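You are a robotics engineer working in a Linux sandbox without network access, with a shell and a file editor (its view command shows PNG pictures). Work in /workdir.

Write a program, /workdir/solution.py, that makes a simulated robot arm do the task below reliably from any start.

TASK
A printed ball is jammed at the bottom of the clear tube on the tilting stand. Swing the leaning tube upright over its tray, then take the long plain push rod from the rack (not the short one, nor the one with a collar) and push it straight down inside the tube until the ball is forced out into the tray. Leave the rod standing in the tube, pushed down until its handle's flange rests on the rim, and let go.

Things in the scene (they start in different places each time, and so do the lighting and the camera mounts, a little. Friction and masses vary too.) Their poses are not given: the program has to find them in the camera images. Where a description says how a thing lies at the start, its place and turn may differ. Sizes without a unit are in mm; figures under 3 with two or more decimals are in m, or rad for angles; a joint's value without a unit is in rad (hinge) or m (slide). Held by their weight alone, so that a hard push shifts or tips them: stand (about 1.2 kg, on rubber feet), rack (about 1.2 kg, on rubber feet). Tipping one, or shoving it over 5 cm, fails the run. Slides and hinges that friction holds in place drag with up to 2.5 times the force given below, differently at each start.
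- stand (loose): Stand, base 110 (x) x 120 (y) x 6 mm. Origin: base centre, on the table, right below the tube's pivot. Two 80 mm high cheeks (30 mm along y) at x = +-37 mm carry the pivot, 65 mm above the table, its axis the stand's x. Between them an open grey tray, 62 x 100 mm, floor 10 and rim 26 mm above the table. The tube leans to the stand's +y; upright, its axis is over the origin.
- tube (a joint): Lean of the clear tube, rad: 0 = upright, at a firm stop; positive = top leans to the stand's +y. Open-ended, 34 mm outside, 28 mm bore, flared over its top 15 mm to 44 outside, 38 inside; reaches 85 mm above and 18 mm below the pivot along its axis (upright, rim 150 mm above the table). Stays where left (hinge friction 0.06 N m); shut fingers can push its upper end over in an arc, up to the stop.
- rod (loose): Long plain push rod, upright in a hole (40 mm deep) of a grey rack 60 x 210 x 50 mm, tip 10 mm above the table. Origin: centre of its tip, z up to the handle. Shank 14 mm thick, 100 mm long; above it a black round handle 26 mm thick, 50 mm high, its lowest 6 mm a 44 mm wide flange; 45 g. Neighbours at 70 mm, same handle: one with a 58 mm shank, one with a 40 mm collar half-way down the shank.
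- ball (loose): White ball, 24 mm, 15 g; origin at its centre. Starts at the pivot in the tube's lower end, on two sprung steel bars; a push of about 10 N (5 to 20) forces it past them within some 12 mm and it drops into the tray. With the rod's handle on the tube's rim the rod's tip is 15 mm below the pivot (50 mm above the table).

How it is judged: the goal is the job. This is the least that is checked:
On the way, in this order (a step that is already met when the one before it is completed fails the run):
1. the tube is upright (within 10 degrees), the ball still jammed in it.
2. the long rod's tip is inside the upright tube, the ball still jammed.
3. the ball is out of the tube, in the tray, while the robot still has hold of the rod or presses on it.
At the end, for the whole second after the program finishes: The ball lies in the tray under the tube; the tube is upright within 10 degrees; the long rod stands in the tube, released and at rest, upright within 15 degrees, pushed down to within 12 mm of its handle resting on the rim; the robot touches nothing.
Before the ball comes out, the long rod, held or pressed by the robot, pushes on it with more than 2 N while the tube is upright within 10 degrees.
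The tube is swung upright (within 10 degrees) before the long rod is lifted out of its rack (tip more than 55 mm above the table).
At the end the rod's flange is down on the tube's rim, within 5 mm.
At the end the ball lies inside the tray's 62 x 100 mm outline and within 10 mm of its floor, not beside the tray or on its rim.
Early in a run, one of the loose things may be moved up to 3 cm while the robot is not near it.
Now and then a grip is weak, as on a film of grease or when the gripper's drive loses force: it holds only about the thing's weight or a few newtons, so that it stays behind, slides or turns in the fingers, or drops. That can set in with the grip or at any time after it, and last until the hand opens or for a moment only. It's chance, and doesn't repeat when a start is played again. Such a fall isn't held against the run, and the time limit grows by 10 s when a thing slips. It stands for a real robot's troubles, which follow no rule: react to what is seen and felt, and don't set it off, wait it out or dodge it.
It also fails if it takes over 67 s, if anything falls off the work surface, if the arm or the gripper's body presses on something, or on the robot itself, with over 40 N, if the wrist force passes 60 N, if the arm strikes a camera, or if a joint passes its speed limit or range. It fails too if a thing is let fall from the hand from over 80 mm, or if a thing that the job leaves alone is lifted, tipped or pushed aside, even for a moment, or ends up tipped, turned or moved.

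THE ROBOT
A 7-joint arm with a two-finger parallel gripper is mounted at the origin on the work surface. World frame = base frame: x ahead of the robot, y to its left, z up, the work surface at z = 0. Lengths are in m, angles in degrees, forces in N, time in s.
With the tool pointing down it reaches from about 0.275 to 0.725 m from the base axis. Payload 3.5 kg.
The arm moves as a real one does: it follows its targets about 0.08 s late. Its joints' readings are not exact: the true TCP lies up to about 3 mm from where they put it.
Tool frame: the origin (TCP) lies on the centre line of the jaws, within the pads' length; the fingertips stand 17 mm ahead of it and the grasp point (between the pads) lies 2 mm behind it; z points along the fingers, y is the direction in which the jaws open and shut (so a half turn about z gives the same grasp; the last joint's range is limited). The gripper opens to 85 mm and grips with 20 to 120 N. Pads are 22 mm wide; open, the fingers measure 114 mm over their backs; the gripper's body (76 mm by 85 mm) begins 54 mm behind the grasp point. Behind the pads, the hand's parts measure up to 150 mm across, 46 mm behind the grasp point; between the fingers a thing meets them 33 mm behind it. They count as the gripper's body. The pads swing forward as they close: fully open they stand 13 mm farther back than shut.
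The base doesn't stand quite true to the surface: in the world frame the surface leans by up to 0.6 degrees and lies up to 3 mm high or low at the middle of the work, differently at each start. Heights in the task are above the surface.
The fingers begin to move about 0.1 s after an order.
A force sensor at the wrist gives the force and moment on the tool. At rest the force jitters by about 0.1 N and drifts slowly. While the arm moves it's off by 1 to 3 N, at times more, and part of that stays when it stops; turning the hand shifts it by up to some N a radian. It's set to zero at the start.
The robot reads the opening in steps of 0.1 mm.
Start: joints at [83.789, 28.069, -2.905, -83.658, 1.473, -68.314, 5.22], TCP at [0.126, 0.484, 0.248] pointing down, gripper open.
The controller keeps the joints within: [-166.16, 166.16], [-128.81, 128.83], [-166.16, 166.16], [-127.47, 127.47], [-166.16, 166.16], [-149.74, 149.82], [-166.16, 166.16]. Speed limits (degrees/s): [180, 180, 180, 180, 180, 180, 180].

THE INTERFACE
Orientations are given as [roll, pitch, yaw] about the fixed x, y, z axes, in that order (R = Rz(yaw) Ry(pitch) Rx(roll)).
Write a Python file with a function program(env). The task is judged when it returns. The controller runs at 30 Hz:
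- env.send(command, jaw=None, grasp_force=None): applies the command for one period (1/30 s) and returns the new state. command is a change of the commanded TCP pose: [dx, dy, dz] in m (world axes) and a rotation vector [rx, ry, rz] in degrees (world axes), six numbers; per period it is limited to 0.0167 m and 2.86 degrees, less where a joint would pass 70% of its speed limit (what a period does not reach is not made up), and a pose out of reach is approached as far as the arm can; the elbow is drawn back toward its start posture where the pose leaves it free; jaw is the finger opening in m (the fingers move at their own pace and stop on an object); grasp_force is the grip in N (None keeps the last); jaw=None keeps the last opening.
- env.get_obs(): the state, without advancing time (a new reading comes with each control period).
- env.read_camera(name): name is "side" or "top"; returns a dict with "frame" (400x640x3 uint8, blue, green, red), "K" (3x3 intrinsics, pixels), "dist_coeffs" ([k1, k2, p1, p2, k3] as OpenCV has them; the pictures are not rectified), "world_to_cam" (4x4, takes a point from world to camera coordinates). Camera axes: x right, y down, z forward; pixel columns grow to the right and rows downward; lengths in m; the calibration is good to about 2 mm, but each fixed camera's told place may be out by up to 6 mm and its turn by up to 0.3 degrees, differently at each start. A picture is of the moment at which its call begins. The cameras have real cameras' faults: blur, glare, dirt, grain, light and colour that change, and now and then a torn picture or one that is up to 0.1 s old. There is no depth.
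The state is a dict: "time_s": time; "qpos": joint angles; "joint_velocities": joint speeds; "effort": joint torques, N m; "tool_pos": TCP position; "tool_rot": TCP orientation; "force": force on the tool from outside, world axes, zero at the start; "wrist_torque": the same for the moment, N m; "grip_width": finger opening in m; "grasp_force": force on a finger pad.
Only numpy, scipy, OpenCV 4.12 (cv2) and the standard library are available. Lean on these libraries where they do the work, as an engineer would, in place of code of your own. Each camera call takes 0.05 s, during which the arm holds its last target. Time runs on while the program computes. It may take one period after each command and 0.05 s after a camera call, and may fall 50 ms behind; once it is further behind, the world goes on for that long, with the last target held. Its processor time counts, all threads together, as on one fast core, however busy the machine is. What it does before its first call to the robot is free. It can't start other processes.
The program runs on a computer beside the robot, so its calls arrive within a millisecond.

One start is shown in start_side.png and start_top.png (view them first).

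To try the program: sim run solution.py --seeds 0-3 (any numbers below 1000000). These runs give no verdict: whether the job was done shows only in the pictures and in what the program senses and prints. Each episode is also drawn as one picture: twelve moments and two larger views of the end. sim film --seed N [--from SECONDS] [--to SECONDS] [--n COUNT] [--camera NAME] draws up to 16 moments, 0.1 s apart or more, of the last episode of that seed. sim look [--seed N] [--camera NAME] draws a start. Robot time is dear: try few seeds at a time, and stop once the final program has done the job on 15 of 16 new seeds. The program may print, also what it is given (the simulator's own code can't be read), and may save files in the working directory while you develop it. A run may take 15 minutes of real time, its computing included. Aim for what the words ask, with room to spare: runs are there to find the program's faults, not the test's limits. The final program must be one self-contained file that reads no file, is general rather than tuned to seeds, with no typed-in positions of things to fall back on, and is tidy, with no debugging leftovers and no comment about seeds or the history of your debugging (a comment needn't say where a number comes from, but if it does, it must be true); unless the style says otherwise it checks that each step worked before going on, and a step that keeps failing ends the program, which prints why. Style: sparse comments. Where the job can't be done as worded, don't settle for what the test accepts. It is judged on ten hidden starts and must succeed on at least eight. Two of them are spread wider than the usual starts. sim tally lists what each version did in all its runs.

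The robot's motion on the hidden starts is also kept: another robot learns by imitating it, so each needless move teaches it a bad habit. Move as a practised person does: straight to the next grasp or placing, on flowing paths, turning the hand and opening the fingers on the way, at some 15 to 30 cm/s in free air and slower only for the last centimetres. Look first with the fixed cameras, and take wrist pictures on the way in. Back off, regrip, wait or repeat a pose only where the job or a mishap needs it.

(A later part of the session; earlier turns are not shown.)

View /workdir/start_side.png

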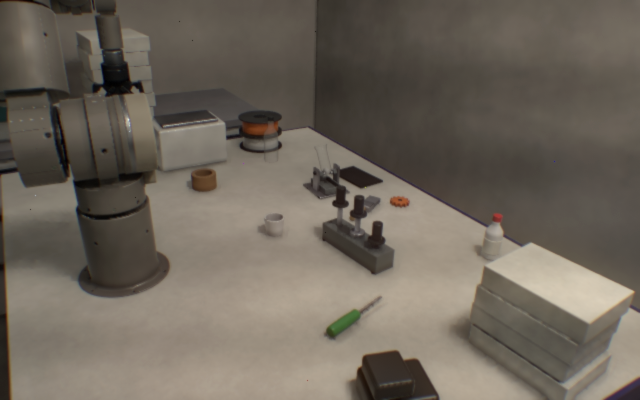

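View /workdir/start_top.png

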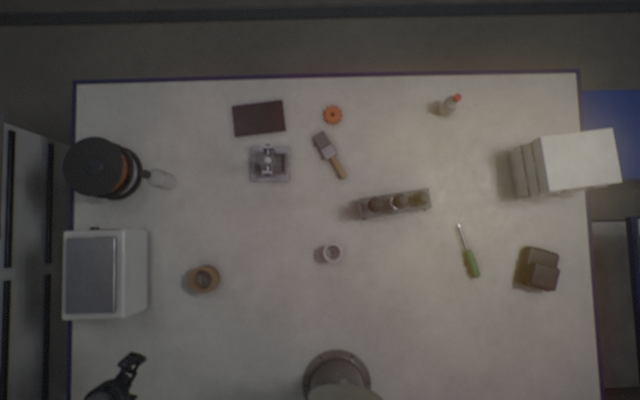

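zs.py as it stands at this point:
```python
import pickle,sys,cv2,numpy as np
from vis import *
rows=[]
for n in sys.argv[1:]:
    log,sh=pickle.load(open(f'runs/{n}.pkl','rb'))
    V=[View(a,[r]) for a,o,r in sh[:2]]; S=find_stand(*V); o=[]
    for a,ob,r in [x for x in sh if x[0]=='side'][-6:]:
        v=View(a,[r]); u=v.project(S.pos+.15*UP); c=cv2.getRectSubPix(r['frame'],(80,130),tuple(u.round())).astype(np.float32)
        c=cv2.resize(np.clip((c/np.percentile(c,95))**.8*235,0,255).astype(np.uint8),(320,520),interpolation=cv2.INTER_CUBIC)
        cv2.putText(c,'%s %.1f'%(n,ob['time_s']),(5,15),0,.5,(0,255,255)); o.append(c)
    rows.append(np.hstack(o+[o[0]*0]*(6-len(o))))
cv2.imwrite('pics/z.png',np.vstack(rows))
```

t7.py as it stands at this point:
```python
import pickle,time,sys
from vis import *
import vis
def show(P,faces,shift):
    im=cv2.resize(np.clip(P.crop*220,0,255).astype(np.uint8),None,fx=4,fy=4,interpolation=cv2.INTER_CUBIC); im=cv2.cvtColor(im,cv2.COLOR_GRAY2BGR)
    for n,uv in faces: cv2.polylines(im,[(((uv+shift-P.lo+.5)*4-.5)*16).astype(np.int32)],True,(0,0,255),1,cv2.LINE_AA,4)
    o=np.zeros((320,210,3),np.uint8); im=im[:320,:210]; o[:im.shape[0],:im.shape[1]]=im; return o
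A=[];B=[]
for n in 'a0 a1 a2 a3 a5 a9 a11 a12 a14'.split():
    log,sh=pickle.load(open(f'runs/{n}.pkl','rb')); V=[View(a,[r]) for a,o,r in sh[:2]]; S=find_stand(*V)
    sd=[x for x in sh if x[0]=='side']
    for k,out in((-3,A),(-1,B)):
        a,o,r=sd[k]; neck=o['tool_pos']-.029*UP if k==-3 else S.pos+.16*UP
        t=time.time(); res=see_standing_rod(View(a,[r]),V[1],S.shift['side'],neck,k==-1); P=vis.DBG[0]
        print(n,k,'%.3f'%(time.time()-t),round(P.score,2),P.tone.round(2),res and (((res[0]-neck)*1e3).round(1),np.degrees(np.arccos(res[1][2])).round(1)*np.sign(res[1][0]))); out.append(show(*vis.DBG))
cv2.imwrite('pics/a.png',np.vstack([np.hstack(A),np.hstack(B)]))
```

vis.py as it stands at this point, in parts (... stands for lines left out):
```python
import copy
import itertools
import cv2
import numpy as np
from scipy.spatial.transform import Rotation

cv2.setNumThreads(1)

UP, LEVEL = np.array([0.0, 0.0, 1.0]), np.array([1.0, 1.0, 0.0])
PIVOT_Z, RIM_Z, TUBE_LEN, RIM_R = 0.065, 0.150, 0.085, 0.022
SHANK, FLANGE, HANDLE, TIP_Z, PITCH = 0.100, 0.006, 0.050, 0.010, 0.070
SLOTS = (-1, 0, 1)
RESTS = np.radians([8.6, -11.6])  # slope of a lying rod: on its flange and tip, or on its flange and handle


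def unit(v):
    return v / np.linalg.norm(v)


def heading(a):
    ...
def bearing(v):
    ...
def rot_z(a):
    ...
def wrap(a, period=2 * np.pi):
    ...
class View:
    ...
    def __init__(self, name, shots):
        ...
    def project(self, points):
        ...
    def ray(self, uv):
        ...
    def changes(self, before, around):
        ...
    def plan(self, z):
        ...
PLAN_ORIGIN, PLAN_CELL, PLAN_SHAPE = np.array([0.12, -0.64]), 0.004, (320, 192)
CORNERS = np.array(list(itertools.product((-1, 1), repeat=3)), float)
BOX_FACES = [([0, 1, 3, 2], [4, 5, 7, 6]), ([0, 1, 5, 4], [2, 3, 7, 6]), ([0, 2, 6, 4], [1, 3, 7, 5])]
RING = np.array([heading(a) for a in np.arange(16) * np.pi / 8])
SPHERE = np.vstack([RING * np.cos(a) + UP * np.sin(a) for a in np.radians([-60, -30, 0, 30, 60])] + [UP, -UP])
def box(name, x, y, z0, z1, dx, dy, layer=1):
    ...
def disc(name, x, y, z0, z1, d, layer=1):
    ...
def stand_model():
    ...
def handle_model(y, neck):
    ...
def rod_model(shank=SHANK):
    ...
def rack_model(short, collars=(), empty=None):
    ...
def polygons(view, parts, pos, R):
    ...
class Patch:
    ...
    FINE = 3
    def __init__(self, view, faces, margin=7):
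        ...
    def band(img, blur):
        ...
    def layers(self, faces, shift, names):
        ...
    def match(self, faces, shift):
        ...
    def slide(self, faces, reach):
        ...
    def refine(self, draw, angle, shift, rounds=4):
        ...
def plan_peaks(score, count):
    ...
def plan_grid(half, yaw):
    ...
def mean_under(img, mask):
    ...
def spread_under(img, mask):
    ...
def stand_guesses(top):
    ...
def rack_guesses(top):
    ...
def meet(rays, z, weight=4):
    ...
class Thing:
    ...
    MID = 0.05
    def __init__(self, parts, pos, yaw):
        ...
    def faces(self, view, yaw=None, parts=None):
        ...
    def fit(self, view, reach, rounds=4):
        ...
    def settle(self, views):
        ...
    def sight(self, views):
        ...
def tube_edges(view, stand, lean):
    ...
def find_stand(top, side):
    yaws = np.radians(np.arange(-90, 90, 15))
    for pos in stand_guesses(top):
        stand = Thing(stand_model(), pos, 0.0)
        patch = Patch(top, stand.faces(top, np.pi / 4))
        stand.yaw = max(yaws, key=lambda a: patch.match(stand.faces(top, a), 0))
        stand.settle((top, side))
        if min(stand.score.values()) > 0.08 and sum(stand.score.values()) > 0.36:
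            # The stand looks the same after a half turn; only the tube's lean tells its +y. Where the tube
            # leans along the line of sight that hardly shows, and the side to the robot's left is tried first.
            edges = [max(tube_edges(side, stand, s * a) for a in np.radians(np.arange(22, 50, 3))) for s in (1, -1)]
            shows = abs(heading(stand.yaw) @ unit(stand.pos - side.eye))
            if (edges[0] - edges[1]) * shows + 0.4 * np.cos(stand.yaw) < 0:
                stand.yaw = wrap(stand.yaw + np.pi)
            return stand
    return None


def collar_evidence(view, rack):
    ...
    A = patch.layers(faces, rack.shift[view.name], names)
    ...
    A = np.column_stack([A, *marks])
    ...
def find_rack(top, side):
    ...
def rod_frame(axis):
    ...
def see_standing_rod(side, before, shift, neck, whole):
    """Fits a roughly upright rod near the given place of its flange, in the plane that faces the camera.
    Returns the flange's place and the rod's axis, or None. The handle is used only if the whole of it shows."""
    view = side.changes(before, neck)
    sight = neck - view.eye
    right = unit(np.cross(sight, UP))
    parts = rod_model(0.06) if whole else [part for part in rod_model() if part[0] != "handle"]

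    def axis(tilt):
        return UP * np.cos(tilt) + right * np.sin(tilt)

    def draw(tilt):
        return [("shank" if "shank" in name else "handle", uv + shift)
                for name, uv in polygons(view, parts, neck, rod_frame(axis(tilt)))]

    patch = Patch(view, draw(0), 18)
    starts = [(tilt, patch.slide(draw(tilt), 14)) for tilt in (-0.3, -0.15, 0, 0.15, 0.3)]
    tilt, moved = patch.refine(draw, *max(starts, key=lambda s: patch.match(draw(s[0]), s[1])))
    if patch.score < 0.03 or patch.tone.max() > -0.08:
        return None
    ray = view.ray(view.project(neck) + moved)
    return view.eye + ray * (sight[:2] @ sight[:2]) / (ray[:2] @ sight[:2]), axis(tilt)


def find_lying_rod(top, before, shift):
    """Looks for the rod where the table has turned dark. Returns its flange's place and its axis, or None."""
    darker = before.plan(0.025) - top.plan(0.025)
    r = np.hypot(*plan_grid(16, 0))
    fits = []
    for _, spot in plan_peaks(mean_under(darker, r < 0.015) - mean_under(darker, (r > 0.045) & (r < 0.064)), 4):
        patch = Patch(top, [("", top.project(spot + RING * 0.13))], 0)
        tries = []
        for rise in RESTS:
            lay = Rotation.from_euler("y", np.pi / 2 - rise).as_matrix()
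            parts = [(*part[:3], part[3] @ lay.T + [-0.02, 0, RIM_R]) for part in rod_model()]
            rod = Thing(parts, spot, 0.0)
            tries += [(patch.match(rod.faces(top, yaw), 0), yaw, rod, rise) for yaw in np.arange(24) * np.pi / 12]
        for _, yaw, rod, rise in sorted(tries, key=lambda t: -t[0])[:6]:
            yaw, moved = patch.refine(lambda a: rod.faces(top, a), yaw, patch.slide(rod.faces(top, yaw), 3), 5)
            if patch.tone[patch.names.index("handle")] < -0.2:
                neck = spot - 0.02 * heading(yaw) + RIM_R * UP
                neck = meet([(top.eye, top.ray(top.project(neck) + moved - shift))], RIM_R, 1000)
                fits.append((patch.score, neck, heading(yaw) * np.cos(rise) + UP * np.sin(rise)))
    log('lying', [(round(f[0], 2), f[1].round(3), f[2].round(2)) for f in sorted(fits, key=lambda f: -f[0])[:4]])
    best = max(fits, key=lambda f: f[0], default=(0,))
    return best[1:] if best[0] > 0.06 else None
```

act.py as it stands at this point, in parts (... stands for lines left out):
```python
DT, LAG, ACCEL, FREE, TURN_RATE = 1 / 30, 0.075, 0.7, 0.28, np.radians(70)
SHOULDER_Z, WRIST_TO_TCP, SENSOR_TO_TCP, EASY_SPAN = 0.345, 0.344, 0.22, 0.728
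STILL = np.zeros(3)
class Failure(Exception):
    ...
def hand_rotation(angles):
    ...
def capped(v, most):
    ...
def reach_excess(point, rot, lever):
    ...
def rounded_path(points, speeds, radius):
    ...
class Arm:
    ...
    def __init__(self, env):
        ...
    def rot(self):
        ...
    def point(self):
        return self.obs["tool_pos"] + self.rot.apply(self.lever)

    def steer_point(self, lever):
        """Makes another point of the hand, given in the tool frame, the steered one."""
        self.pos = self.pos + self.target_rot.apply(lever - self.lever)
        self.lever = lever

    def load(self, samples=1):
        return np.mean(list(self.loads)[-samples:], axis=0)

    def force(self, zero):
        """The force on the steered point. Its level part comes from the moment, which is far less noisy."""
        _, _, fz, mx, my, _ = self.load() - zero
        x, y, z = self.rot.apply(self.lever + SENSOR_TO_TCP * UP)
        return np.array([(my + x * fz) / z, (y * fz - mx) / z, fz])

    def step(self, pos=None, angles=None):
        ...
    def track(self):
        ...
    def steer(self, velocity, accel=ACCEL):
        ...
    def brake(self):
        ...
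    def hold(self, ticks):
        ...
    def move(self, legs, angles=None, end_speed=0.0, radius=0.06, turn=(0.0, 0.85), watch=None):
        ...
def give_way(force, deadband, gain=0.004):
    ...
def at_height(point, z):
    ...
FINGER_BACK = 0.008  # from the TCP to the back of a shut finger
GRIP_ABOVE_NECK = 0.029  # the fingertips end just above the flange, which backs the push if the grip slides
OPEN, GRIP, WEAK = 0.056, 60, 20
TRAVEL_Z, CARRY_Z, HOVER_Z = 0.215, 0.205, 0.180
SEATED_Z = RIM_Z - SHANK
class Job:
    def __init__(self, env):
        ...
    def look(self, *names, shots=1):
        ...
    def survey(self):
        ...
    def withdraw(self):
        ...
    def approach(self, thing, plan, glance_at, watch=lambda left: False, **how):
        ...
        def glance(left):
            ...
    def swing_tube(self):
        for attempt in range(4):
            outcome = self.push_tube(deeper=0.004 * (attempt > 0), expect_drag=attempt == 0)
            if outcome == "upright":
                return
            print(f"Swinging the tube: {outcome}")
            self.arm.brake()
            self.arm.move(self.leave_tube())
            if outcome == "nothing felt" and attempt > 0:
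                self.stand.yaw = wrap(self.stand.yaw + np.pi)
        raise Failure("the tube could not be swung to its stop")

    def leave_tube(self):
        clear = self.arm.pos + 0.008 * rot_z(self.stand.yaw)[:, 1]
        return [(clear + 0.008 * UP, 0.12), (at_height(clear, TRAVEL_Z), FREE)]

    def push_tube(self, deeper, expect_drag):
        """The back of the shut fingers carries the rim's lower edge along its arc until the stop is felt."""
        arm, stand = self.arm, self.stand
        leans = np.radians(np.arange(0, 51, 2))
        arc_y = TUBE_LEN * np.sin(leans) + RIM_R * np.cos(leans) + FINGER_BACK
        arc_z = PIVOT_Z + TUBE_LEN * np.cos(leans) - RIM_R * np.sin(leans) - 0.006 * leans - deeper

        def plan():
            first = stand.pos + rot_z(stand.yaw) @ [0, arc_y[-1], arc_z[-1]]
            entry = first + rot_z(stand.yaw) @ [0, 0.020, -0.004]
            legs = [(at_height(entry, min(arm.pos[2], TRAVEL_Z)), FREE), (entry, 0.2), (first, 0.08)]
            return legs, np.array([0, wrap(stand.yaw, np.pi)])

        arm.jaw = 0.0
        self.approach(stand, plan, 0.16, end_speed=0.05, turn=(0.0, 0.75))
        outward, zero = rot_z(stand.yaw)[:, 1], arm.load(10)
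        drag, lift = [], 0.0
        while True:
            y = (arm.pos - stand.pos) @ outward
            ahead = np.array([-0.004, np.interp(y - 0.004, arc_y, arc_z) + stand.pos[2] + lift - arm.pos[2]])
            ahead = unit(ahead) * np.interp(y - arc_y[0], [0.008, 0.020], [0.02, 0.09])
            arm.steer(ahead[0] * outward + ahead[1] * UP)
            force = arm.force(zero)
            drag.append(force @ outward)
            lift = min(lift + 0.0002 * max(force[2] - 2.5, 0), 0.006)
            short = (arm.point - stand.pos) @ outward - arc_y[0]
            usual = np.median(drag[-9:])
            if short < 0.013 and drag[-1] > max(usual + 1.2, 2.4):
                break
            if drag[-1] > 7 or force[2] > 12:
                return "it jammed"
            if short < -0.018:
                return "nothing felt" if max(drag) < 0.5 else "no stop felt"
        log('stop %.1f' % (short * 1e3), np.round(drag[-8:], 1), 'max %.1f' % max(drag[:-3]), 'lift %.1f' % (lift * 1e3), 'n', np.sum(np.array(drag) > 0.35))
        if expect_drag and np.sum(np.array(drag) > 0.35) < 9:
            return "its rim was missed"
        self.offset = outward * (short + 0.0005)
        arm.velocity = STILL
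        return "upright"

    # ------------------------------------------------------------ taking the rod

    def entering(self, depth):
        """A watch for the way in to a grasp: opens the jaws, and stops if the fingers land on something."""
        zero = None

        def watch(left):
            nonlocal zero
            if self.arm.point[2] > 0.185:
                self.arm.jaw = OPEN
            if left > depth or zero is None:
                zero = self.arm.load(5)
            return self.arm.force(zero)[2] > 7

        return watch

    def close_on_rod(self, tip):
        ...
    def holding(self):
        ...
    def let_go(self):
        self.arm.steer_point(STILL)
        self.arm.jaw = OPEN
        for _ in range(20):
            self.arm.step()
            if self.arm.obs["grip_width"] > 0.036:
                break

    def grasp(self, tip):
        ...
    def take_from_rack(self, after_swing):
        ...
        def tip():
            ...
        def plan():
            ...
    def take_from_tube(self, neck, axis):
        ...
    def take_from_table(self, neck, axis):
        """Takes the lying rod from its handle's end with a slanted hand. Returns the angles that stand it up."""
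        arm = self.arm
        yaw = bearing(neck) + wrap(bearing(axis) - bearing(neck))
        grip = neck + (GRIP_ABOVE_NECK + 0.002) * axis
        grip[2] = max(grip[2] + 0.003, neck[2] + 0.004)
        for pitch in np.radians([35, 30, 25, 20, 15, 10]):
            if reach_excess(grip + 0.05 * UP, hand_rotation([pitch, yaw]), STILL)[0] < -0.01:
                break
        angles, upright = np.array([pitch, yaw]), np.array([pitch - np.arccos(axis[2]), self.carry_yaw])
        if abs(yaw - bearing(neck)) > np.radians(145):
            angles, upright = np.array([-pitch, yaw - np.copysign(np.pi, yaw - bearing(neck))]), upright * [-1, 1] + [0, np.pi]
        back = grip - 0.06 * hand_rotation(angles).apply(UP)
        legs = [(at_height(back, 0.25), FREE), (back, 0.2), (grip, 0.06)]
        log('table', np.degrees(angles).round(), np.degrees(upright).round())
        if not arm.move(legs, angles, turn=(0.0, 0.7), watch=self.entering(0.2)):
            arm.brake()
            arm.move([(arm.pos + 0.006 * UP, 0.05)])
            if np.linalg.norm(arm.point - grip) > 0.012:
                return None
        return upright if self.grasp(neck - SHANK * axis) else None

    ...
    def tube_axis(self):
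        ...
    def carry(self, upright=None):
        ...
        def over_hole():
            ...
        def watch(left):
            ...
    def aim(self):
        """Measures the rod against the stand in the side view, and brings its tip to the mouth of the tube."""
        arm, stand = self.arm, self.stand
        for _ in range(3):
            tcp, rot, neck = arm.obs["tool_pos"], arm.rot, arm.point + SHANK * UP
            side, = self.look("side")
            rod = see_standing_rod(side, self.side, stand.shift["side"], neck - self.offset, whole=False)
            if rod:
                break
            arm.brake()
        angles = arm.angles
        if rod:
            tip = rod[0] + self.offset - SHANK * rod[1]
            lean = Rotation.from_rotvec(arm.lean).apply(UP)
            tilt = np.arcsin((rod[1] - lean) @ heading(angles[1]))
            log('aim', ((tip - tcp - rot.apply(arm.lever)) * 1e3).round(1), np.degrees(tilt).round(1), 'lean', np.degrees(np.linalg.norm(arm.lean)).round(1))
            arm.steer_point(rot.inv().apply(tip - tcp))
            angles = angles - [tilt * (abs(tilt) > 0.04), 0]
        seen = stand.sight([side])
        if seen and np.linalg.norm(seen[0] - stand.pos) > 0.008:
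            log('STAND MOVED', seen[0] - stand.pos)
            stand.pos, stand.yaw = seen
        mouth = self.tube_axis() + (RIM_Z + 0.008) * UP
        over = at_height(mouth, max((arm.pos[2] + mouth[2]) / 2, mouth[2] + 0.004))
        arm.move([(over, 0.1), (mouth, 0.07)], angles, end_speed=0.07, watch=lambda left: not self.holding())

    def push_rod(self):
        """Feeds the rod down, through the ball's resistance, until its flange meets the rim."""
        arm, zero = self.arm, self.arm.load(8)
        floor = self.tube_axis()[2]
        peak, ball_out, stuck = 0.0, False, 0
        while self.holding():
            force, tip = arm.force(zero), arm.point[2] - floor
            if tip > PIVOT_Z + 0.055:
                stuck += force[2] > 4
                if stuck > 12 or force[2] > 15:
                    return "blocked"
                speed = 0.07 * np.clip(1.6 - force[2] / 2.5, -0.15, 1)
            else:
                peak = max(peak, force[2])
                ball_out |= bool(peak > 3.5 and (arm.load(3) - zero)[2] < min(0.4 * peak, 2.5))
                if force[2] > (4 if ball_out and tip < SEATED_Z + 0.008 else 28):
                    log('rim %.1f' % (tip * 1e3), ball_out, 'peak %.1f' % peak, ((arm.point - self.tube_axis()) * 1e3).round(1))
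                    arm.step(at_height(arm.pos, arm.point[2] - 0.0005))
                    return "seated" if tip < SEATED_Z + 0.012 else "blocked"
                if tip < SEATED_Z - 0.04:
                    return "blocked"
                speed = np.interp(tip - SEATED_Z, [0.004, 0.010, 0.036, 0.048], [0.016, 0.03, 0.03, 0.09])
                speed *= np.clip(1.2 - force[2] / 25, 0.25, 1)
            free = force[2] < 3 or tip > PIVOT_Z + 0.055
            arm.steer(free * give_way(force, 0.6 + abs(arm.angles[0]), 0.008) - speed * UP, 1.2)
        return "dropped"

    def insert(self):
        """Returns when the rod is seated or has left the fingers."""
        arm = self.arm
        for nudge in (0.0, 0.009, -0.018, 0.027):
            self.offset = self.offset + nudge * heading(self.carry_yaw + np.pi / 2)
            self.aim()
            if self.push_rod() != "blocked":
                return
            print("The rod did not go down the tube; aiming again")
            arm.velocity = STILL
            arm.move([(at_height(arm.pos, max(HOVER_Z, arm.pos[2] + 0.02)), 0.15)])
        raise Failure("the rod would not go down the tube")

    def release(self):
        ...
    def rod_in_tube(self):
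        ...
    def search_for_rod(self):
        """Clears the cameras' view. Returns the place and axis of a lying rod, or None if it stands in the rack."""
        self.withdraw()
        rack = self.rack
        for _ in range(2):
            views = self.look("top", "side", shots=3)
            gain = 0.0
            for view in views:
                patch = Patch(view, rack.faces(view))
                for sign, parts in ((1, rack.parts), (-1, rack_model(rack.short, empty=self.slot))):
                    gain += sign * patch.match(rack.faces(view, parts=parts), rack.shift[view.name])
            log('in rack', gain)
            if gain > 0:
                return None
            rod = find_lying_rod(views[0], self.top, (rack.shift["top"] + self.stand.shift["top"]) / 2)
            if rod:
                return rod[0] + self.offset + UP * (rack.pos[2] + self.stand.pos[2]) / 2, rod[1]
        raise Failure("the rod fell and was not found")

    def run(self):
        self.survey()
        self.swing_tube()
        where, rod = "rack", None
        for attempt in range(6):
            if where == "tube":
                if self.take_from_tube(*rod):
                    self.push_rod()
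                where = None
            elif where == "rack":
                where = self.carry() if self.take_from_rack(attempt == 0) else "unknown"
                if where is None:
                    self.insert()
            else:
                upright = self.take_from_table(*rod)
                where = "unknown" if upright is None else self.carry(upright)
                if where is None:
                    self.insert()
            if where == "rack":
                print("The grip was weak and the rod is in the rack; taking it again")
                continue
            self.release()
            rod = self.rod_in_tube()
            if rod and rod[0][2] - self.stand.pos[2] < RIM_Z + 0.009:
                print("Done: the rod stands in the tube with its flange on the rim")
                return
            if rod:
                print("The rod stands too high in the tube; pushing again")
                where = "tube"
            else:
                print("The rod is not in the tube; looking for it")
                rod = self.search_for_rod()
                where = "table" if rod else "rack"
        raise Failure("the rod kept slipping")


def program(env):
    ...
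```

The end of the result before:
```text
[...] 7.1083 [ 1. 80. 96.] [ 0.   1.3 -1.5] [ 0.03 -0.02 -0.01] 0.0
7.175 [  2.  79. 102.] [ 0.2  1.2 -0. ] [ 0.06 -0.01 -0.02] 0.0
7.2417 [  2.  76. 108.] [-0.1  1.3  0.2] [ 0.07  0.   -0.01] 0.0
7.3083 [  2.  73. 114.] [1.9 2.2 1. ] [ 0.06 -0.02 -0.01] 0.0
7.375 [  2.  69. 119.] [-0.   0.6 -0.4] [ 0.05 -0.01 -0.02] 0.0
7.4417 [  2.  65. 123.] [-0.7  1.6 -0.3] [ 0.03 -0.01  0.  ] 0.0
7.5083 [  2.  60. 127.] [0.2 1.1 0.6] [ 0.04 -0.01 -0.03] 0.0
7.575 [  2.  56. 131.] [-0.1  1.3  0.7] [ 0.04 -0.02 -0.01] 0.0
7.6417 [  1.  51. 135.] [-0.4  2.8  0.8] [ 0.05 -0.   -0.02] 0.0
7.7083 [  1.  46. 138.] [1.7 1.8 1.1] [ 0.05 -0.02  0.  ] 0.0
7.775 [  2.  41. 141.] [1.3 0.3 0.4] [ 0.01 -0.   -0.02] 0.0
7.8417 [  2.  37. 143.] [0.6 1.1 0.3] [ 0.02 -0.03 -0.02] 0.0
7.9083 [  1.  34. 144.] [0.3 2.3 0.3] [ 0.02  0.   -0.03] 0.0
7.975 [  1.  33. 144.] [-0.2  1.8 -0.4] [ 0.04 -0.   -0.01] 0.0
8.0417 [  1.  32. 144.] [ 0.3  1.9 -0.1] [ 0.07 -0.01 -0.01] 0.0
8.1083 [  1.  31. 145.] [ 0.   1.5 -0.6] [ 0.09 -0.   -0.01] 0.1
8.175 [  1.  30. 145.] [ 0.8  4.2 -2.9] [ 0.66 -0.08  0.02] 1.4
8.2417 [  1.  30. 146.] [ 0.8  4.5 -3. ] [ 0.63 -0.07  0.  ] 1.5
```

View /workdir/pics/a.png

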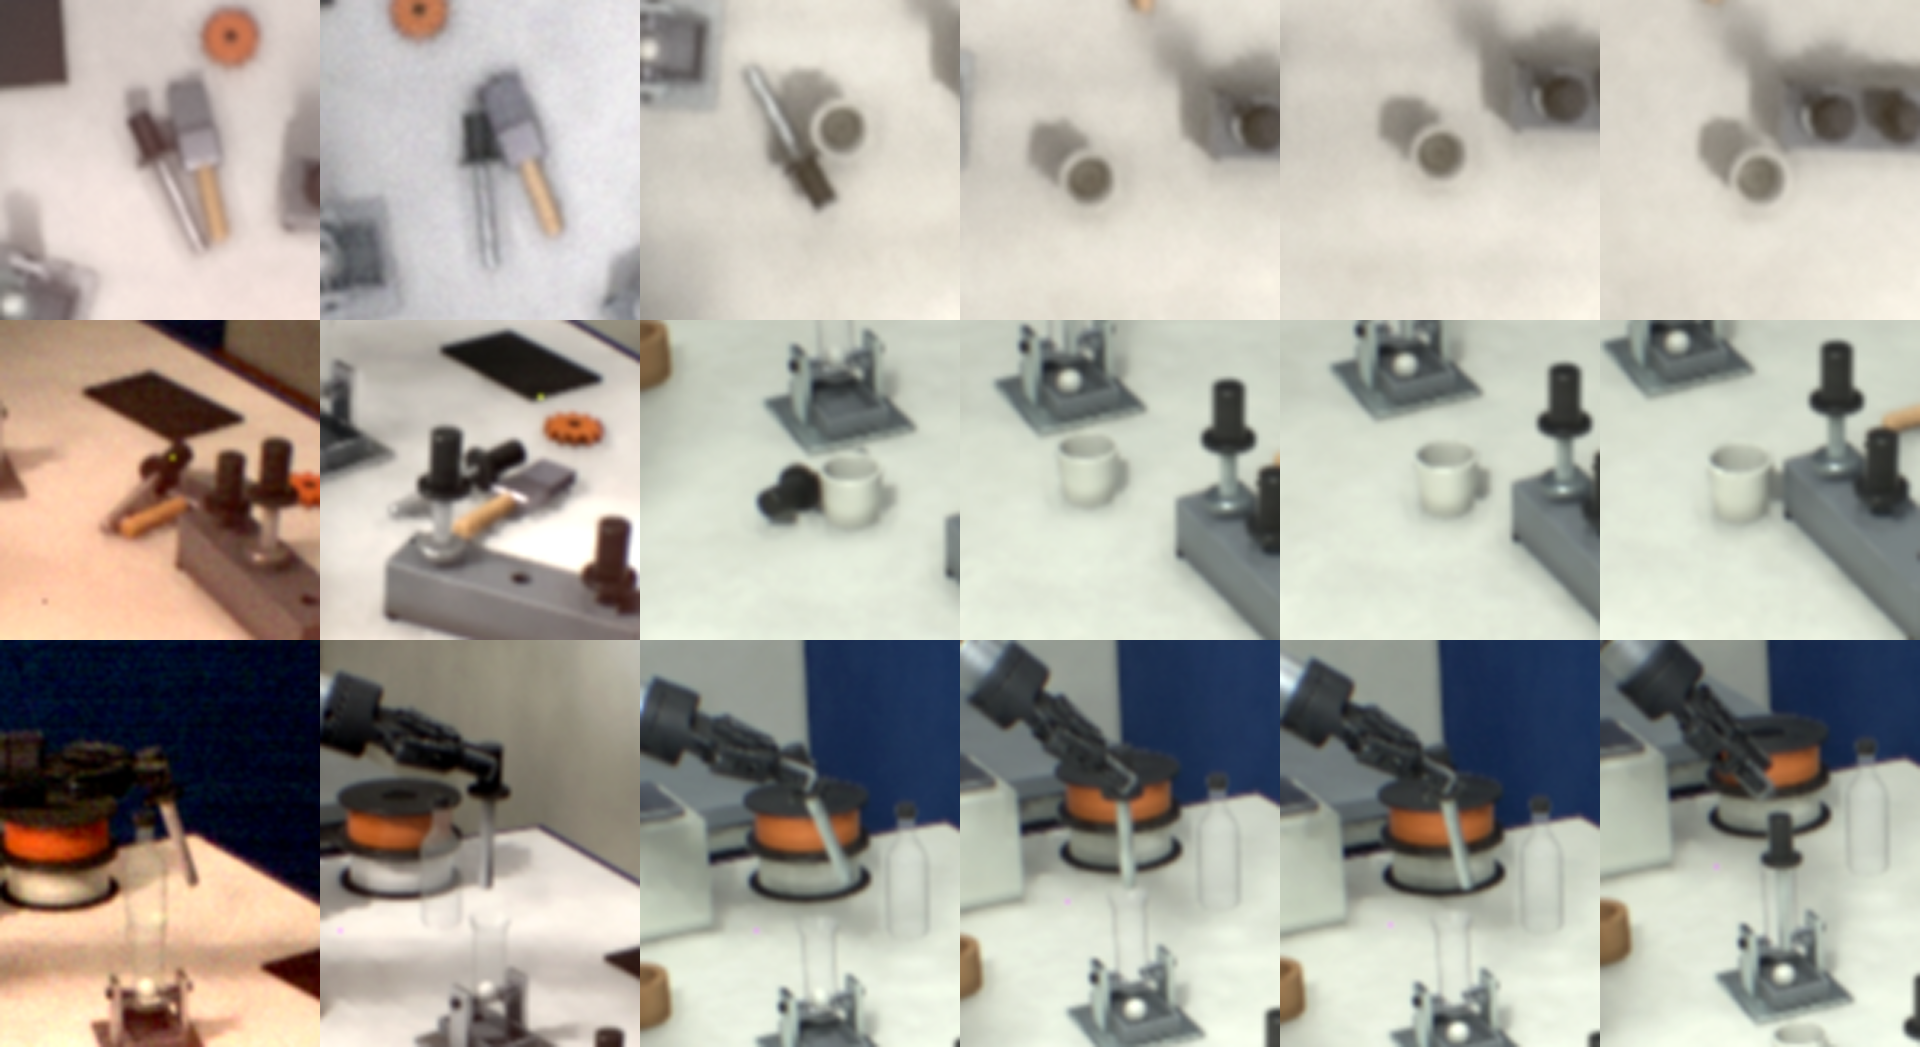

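```bash
cd /workdir; cat > t9.py <<'E'
import pickle,sys
from vis import *
for n in sys.argv[1:]:
    log,sh=pickle.load(open(f'runs/{n}.pkl','rb')); V=[View(a,[r]) for a,o,r in sh[:2]]; S=find_stand(*V); R=rot_z(-S.yaw)
    P=np.array([R@(o['tool_pos']-S.pos) for c,j,o in log]); g=np.array([o['grasp_force'] for c,j,o in log]); t=np.array([o['time_s'] for c,j,o in log])
    m=np.nonzero((g>.25)&(t>1.5)&(t<5.3))[0]; ystop=P[m,1].min()+.001; y=P[m[0],1]-ystop+.022+.001
    L=np.arange(0,60); felt=np.interp(y,.085*np.sin(np.radians(L))+.022*np.cos(np.radians(L)),L)
    A=np.arange(16,60,1.5); e=np.array([tube_edges(V[1],S,np.radians(a)) for a in A]); k=e>e.max()-.12
    print(n,'felt %.0f'%felt,'z',(P[m[0],2]*1e3).round(),'seen',A[e.argmax()],e.max().round(2),A[k].min(),A[k].max(),'shows %.2f'%abs(heading(S.yaw)@unit(S.pos-V[1].eye)))
E
python3 t9.py a1 b0 b2 a3 d4 a5 d6 d8 b9 a11 a12 b14
cat > t10.py <<'E'
import pickle
from vis import *
log,sh=pickle.load(open(f'runs/d8.pkl','rb')); V=[View(a,[r]) for a,o,r in sh[:2]]; S=find_stand(*V); o=[]
for t in(21,24.9,26.1,29.8,32.5):
    a,ob,r=[x for x in sh if x[1]['time_s']>t and x[0]=='side'][0]; v=View(a,[r]); n=S.pos+.162*UP
    print(t,S.sight([v])[0]-S.pos,see_standing_rod(v,V[1],S.shift['side'],n,True))
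    c=v.changes(V[1],n); o.append(cv2.resize(cv2.getRectSubPix(c.grey*240,(90,130),tuple(v.project(n).round())),None,fx=4,fy=4).astype(np.uint8))
cv2.imwrite('pics/a.png',np.hstack(o))
E
python3 t10.py
```

View /workdir/pics/a.png

```text
a1 felt 32 z 128.0 seen 29.5 0.9 29.5 29.5 shows 0.71
b0 felt 40 z 118.0 seen 35.5 0.91 25.0 43.0 shows 0.06
b2 felt 37 z 127.0 seen 32.5 0.86 31.0 35.5 shows 0.34
a3 felt 30 z 127.0 seen 26.5 0.74 25.0 26.5 shows 0.79
d4 felt 39 z 120.0 seen 32.5 0.81 28.0 40.0 shows 0.17
a5 felt 27 z 131.0 seen 25.0 0.22 16.0 29.5 shows 0.16
d6 felt 45 z 99.0 seen 41.5 0.86 40.0 43.0 shows 0.54
d8 felt 42 z 96.0 seen 38.5 0.96 35.5 41.5 shows 0.31
b9 felt 38 z 120.0 seen 35.5 0.85 35.5 37.0 shows 0.65
a11 felt 31 z 125.0 seen 26.5 0.93 23.5 28.0 shows 0.36
a12 felt 35 z 124.0 seen 59.5 0.36 16.0 59.5 shows 0.02
b14 felt 36 z 122.0 seen 37.0 0.9 35.5 37.0 shows 0.71
21 [-3.53805801e-04 -1.89225688e-03  1.38777878e-17] None
24.9 [-0.00043551 -0.00207152  0.        ] None
26.1 [-3.95903087e-04 -2.07339733e-03 -6.93889390e-18] None
29.8 [-4.38068399e-04 -2.27244388e-03  1.38777878e-17] None
32.5 [-4.53260084e-04 -2.19744393e-03  6.93889390e-18] (array([0.45739633, 0.17182451, 0.14818649]), array([-0.0096337 ,  0.00423822,  0.99994461]))
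```

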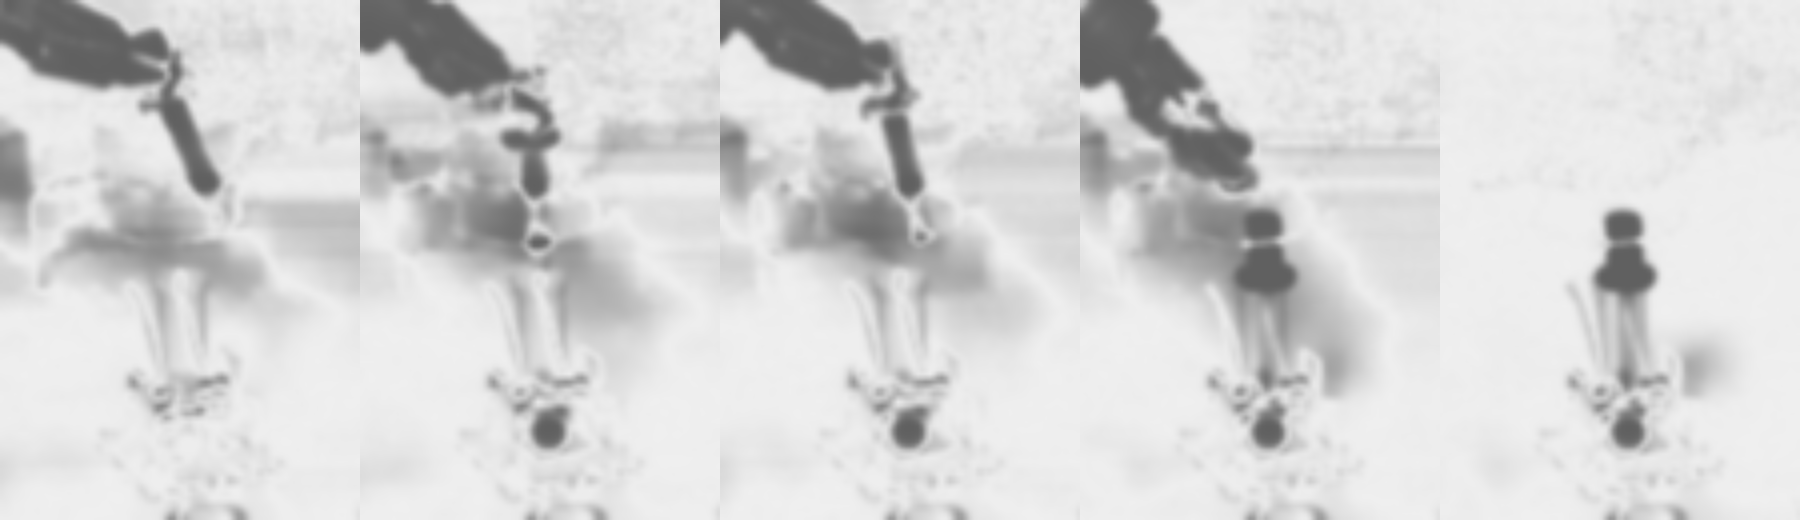

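```bash
cd /workdir; python3 - <<'E'
s=open('vis.py').read()
s=s.replace('''RESTS = np.radians([8.6, -11.6])  # slope of a lying rod: on its flange and tip, or on its flange and handle
''','''REST_SLOPE = np.arcsin((RIM_R - 0.007) / SHANK)  # a lying rod rests on its flange and its tip
''')
s=s.replace("if patch.score < 0.03 or patch.tone.max() > -0.08:","if patch.score < 0.03 or (patch.tone[0] > -0.25 if whole else patch.tone.max() > -0.08):")
a=s.index("            # The stand looks the same");b=s.index("            return stand\n")
s=s[:a]+'''            # The stand looks the same after a half turn; only the tube's lean tells its +y. Where the tube
            # leans along the line of sight that hardly shows, and the side to the robot's left is tried first.
            leans = np.radians(np.arange(20, 53, 2))
            edges, others = (np.array([tube_edges(side, stand, s * a) for a in leans]) for s in (1, -1))
            shows = abs(heading(stand.yaw) @ unit(stand.pos - side.eye))
            if (edges.max() - others.max()) * shows + 0.4 * np.cos(stand.yaw) < 0:
                stand.yaw, edges = wrap(stand.yaw + np.pi), others
            stand.lean = leans[edges > edges.max() - 0.1].mean() if edges.max() > 0.6 else leans.mean()
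'''+s[b:]
s=s[:s.index("def find_lying_rod")]+'''def find_lying_rod(top, before, shift):
    """Looks for the rod where the table has turned dark. Returns its flange's place and its axis, or None."""
    view = copy.copy(top)
    view.grey = 100 * (top.grey + 5) / (cv2.GaussianBlur(before.grey, (3, 3), 0.6) + 5)
    lay = Rotation.from_euler("y", np.pi / 2 - REST_SLOPE).as_matrix()
    parts = [(*part[:3], part[3] @ lay.T + [-0.02, 0, RIM_R]) for part in rod_model()]
    glint = [("glint", *disc("", 0, 0, -SHANK, 0, 0.005, 2)[1:3], disc("", 0, 0, -SHANK, 0, 0.005)[3] @ lay.T + [-0.02, 0, RIM_R])]
    plan, r = view.plan(0.025), np.hypot(*plan_grid(16, 0))
    fits = []
    for _, spot in plan_peaks(mean_under(plan, (r > 0.045) & (r < 0.064)) - mean_under(plan, r < 0.015), 4):
        rod = Thing(parts + glint, spot, 0.0)
        patch = Patch(view, [("", view.project(spot + RING * 0.13))], 0)
        for yaw in sorted(np.arange(36) * np.pi / 18, key=lambda a: -patch.match(rod.faces(view, a), 0))[:5]:
            yaw, moved = patch.refine(lambda a: rod.faces(view, a), yaw, patch.slide(rod.faces(view, yaw), 3), 6)
            gain, dark = patch.gain, patch.tone[patch.names.index("handle")] < -0.25
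            patch.match(rod.faces(view, yaw, parts[:2]), moved)
            log('  cand', spot.round(3), round(np.degrees(yaw)), round(gain), round(patch.gain), dark)
            if dark and gain > 1.15 * patch.gain:
                neck = spot - 0.02 * heading(yaw) + RIM_R * UP
                neck = meet([(view.eye, view.ray(view.project(neck) + moved - shift))], RIM_R, 1000)
                fits.append((gain, neck, heading(yaw) * np.cos(REST_SLOPE) + UP * np.sin(REST_SLOPE)))
    best = max(fits, key=lambda fit: fit[0], default=(0,))
    return best[1:] if best[0] > 100 else None
'''
s=s.replace('''    parts = [(*part[:3], part[3] @ lay.T + [-0.02, 0, RIM_R]) for part in rod_model()]
    glint = [("glint", *disc("", 0, 0, -SHANK, 0, 0.005, 2)[1:3], disc("", 0, 0, -SHANK, 0, 0.005)[3] @ lay.T + [-0.02, 0, RIM_R])]
''','''    parts = rod_model() + [disc("glint", 0, 0, -SHANK, 0, 0.005, 2)]
    parts = [(*part[:3], part[3] @ lay.T + [-0.02, 0, RIM_R]) for part in parts]
''').replace("parts + glint,","parts,")
open('vis.py','w').write(s)

a=open('act.py').read()
a=a.replace("outcome = self.push_tube(deeper=0.004 * (attempt > 0), expect_drag=attempt == 0)","outcome = self.push_tube(first_try=attempt == 0)")
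a=a.replace('''            if outcome == "nothing felt" and attempt > 0:''','''            if outcome != "it jammed":
                self.stand.lean = min(self.stand.lean + 0.15, 1.0)
            if outcome == "nothing felt" and attempt > 0:''')
i=a.index("    def push_tube");j=a.index("        drag, lift = [], 0.0")
a=a[:i]+'''    def push_tube(self, first_try):
        """The back of the shut fingers carries the rim's lower edge along its arc until the stop is felt."""
        arm, stand = self.arm, self.stand
        leans = np.linspace(0, stand.lean + 0.04, 20)
        arc_y = TUBE_LEN * np.sin(leans) + RIM_R * np.cos(leans) + FINGER_BACK
        arc_z = PIVOT_Z + TUBE_LEN * np.cos(leans) - RIM_R * np.sin(leans) - 0.011 * leans

        def plan():
            entry, near = (stand.pos + rot_z(stand.yaw) @ [0, arc_y[-1] + gap, arc_z[-1]] for gap in (0.028, 0.008))
            legs = [(at_height(entry, min(arm.pos[2], TRAVEL_Z)), FREE), (entry, 0.2), (near, 0.09)]
            return legs, np.array([0, wrap(stand.yaw, np.pi)])

        arm.jaw = 0.0
        self.approach(stand, plan, 0.15, end_speed=0.07, turn=(0.0, 0.8))
        outward, zero = rot_z(stand.yaw)[:, 1], arm.baseline(12)
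'''+a[j:]
a=a.replace("if expect_drag and","if first_try and")
a=a.replace('''    def force(self, zero):''','''    def baseline(self, samples):
        return np.median(list(self.loads)[-samples:], axis=0)

    def force(self, zero):''')
a=a.replace('''    def load(self, samples=1):
        return np.mean(list(self.loads)[-samples:], axis=0)

''','').replace("self.load() - zero","self.loads[-1] - zero")
i=a.index("    def push_rod");j=a.index("    def insert")
a=a[:i]+'''    def push_rod(self):
        """Feeds the rod down, through the ball's resistance, until its flange meets the rim. Once the ball has
        been felt to give, a light touch is the rim; otherwise only more force than any ball takes is."""
        arm, zero = self.arm, self.arm.baseline(8)
        floor = self.tube_axis()[2]
        pressed, ball_out, stuck = [], False, 0
        while self.holding():
            force, tip = arm.force(zero), arm.point[2] - floor
            at_mouth = tip > RIM_Z - 0.03
            if at_mouth:
                stuck += force[2] > 4
                if stuck > 12 or force[2] > 15:
                    return "blocked"
                speed = 0.08 * np.clip(1.8 - force[2] / 2.2, -0.15, 1)
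            else:
                if force[2] > (4 if ball_out else 28):
                    log('rim %.1f' % (tip * 1e3), ball_out, np.round(pressed[:1], 4), len(pressed), ((arm.point - self.tube_axis()) * 1e3).round(1))
                    arm.step(at_height(arm.pos, arm.point[2] + 0.0006))
                    return "seated"
                if tip < SEATED_Z - 0.04:
                    return "blocked"
                if force[2] > 2.5:
                    pressed.append(tip)
                elif len(pressed) < 4:
                    pressed = []
                elif tip < pressed[0] - 0.016:
                    ball_out = True
                to_rim = tip - pressed[0] + 0.025 if len(pressed) > 1 else tip - SEATED_Z
                speed = np.interp(to_rim, [0.003, 0.008, 0.036, 0.048], [0.016, 0.03, 0.03, 0.09])
                speed *= np.clip(1.2 - force[2] / 25, 0.25, 1)
            sideways = give_way(force, 0.6 + abs(arm.angles[0]), 0.008) if at_mouth or force[2] < 3 else STILL
            arm.steer(sideways - speed * UP, 1.2)
        return "dropped"

'''+a[j:]
a=a.replace("arm.load(","arm.baseline(")
a=a.replace('''            tip = rod[0] + self.offset - SHANK * rod[1]
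''','''            slid = (neck - self.offset - rod[0]) @ rod[1]
            tip = rod[0] + self.offset - (SHANK - slid * (slid < 0.008)) * rod[1]
''').replace("log('aim', ","log('aim', 'slid %.1f' % (slid * 1e3), ")
a=a.replace("def entering(self, depth):","def entering(self, depth, opening=OPEN):").replace('''                self.arm.jaw = OPEN
            if left''','''                self.arm.jaw = opening
            if left''').replace("watch=self.entering(0.2)","watch=self.entering(0.2, 0.044)")
a=a.replace('''            rod = self.rod_in_tube()
            if rod and seated and rod[0][2] - self.stand.pos[2] < RIM_Z + 0.017:''','''            rod = self.rod_in_tube()
            if rod is None:
                self.withdraw()
                rod = self.rod_in_tube()
            if rod and rod[0][2] - self.stand.pos[2] < RIM_Z + (0.017 if seated else 0.006):''')
a=a.replace('''        """Clears the cameras' view. Returns the place and axis of a lying rod, or None if it stands in the rack."""
        self.withdraw()
''','''        """Returns the place and axis of the lying rod, or None if it stands in the rack."""
''')
open('act.py','w').write(a)
E
cat > t11.py <<'E'
import pickle,time,vis
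from vis import *
vis.log=lambda *a:print(*a) if a[3]>60 else 0
for n,ts in(('d4',[15]),('d6',[11]),('d8',[11,31,39,48])):
    log,sh=pickle.load(open(f'runs/{n}.pkl','rb')); V=[View(a,[r]) for a,o,r in sh[:2]]; S=find_stand(*V)
    for t in ts:
        v=View('top',[r for a,ob,r in sh if a=='top' and ob['time_s']>t+1][:3]); t0=time.time(); print(n,t,find_lying_rod(v,V[0],S.shift['top']),time.time()-t0)
E
export OMP_NUM_THREADS=1 OPENBLAS_NUM_THREADS=1; python3 t11.py; python3 t10.py
```

```text
  cand [0.712 0.048 0.   ] 32 252 214 True
  cand [0.712 0.048 0.   ] 32 255 215 True
  cand [0.712 0.048 0.   ] 21 214 179 True
  cand [0.712 0.048 0.   ] 170 142 137 True
  cand [0.712 0.048 0.   ] 281 131 122 False
  cand [0.552 0.208 0.   ] 260 122 120 True
  cand [0.552 0.208 0.   ] 322 104 103 False
  cand [0.552 0.208 0.   ] 274 103 101 True
  cand [0.552 0.208 0.   ] 259 122 120 True
  cand [0.552 0.208 0.   ] 276 101 99 True
  cand [0.616 0.004 0.   ] 205 184 53 False
  cand [0.616 0.004 0.   ] 205 176 50 False
  cand [ 0.712 -0.292  0.   ] 146 81 81 False
  cand [ 0.712 -0.292  0.   ] 179 73 65 False
  cand [ 0.712 -0.292  0.   ] 169 76 76 False
  cand [ 0.712 -0.292  0.   ] 191 61 56 False
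d4 15 (array([0.69410594, 0.03951422, 0.022     ]), array([0.84143423, 0.51912275, 0.15      ])) 0.7985830307006836
  cand [ 0.636 -0.008  0.   ] 11 315 288 True
  cand [ 0.636 -0.008  0.   ] 3 276 256 True
  cand [ 0.636 -0.008  0.   ] 11 316 290 True
  cand [ 0.636 -0.008  0.   ] 362 273 249 True
  cand [ 0.636 -0.008  0.   ] 362 269 246 True
  cand [0.516 0.176 0.   ] 339 74 73 False
  cand [0.516 0.176 0.   ] 337 74 73 False
  cand [0.516 0.176 0.   ] 347 102 99 False
  cand [0.516 0.176 0.   ] 278 114 115 False
  cand [0.516 0.176 0.   ] -7 75 73 False
  cand [ 0.552 -0.02   0.   ] 187 118 23 False
  cand [ 0.552 -0.02   0.   ] 185 110 25 False
d6 11 None 0.8185107707977295
  cand [0.336 0.024 0.   ] 211 441 266 True
  cand [0.336 0.024 0.   ] 216 283 265 True
  cand [0.336 0.024 0.   ] 206 250 231 True
  cand [0.336 0.024 0.   ] 216 283 263 True
  cand [0.336 0.024 0.   ] 206 246 228 True
  cand [0.452 0.224 0.   ] 86 62 53 False
  cand [0.452 0.224 0.   ] 267 63 63 False
  cand [0.452 0.224 0.   ] 264 62 62 False
  cand [0.452 0.224 0.   ] 86 62 56 False
  cand [0.42  0.076 0.   ] 30 216 52 False
  cand [0.42  0.076 0.   ] 23 82 26 False
  cand [ 0.496 -0.296  0.   ] 167 71 71 False
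d8 11 (array([0.3499422 , 0.03192154, 0.022     ]), array([-0.84723823, -0.50959531,  0.15      ])) 0.8333537578582764
  cand [0.456 0.196 0.   ] 195 89 89 False
  cand [0.456 0.196 0.   ] 356 81 77 False
  cand [0.456 0.196 0.   ] 221 71 69 False
  cand [0.456 0.196 0.   ] 264 155 153 False
  cand [0.456 0.196 0.   ] 341 76 74 False
  cand [ 0.396 -0.008  0.   ] 200 144 127 False
  cand [ 0.396 -0.008  0.   ] 205 135 114 False
  cand [ 0.396 -0.008  0.   ] 181 125 127 False
  cand [ 0.396 -0.008  0.   ] 173 117 117 False
  cand [ 0.396 -0.008  0.   ] 163 113 111 False
  cand [ 0.404 -0.284  0.   ] 339 62 62 False
  cand [ 0.5 -0.3  0. ] 161 63 63 False
  cand [ 0.5 -0.3  0. ] 167 66 66 False
d8 31 None 0.8277904987335205
  cand [ 0.384 -0.052  0.   ] 99 119 119 True
  cand [ 0.384 -0.052  0.   ] 108 118 118 True
  cand [ 0.384 -0.052  0.   ] 93 115 115 False
  cand [ 0.384 -0.052  0.   ] 87 109 109 False
  cand [ 0.384 -0.052  0.   ] 124 123 123 True
  cand [0.456 0.196 0.   ] 199 89 89 False
  cand [0.456 0.196 0.   ] 353 83 78 False
  cand [0.456 0.196 0.   ] 266 149 149 False
  cand [0.456 0.196 0.   ] 219 74 71 False
  cand [0.456 0.196 0.   ] 342 78 76 False
  cand [ 0.496 -0.296  0.   ] 169 67 67 False
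d8 39 None 0.7190608978271484
  cand [0.452 0.192 0.   ] 257 173 167 False
  cand [0.452 0.192 0.   ] -1 97 88 False
  cand [0.452 0.192 0.   ] 321 110 98 False
  cand [0.452 0.192 0.   ] 349 90 83 False
  cand [0.452 0.192 0.   ] 30 92 70 False
  cand [ 0.384 -0.1    0.   ] 144 127 127 False
  cand [ 0.384 -0.1    0.   ] 140 128 129 False
  cand [ 0.384 -0.1    0.   ] 164 129 125 False
  cand [ 0.384 -0.1    0.   ] 133 129 129 False
  cand [ 0.384 -0.1    0.   ] 187 117 116 False
d8 48 None 0.7208678722381592
21 [-0.00035381 -0.00189226  0.        ] None
24.9 [-0.00043551 -0.00207152  0.        ] None
26.1 [-0.0003959 -0.0020734  0.       ] None
29.8 [-4.38068533e-04 -2.27244407e-03 -6.93889390e-18] (array([0.45676882, 0.17210057, 0.14819203]), array([ 0.02961113, -0.01302702,  0.9994766 ]))
32.5 [-4.53260218e-04 -2.19744412e-03  6.93889390e-18] (array([0.45739633, 0.17182451, 0.14818649]), array([-0.0096337 ,  0.00423822,  0.99994461]))
```

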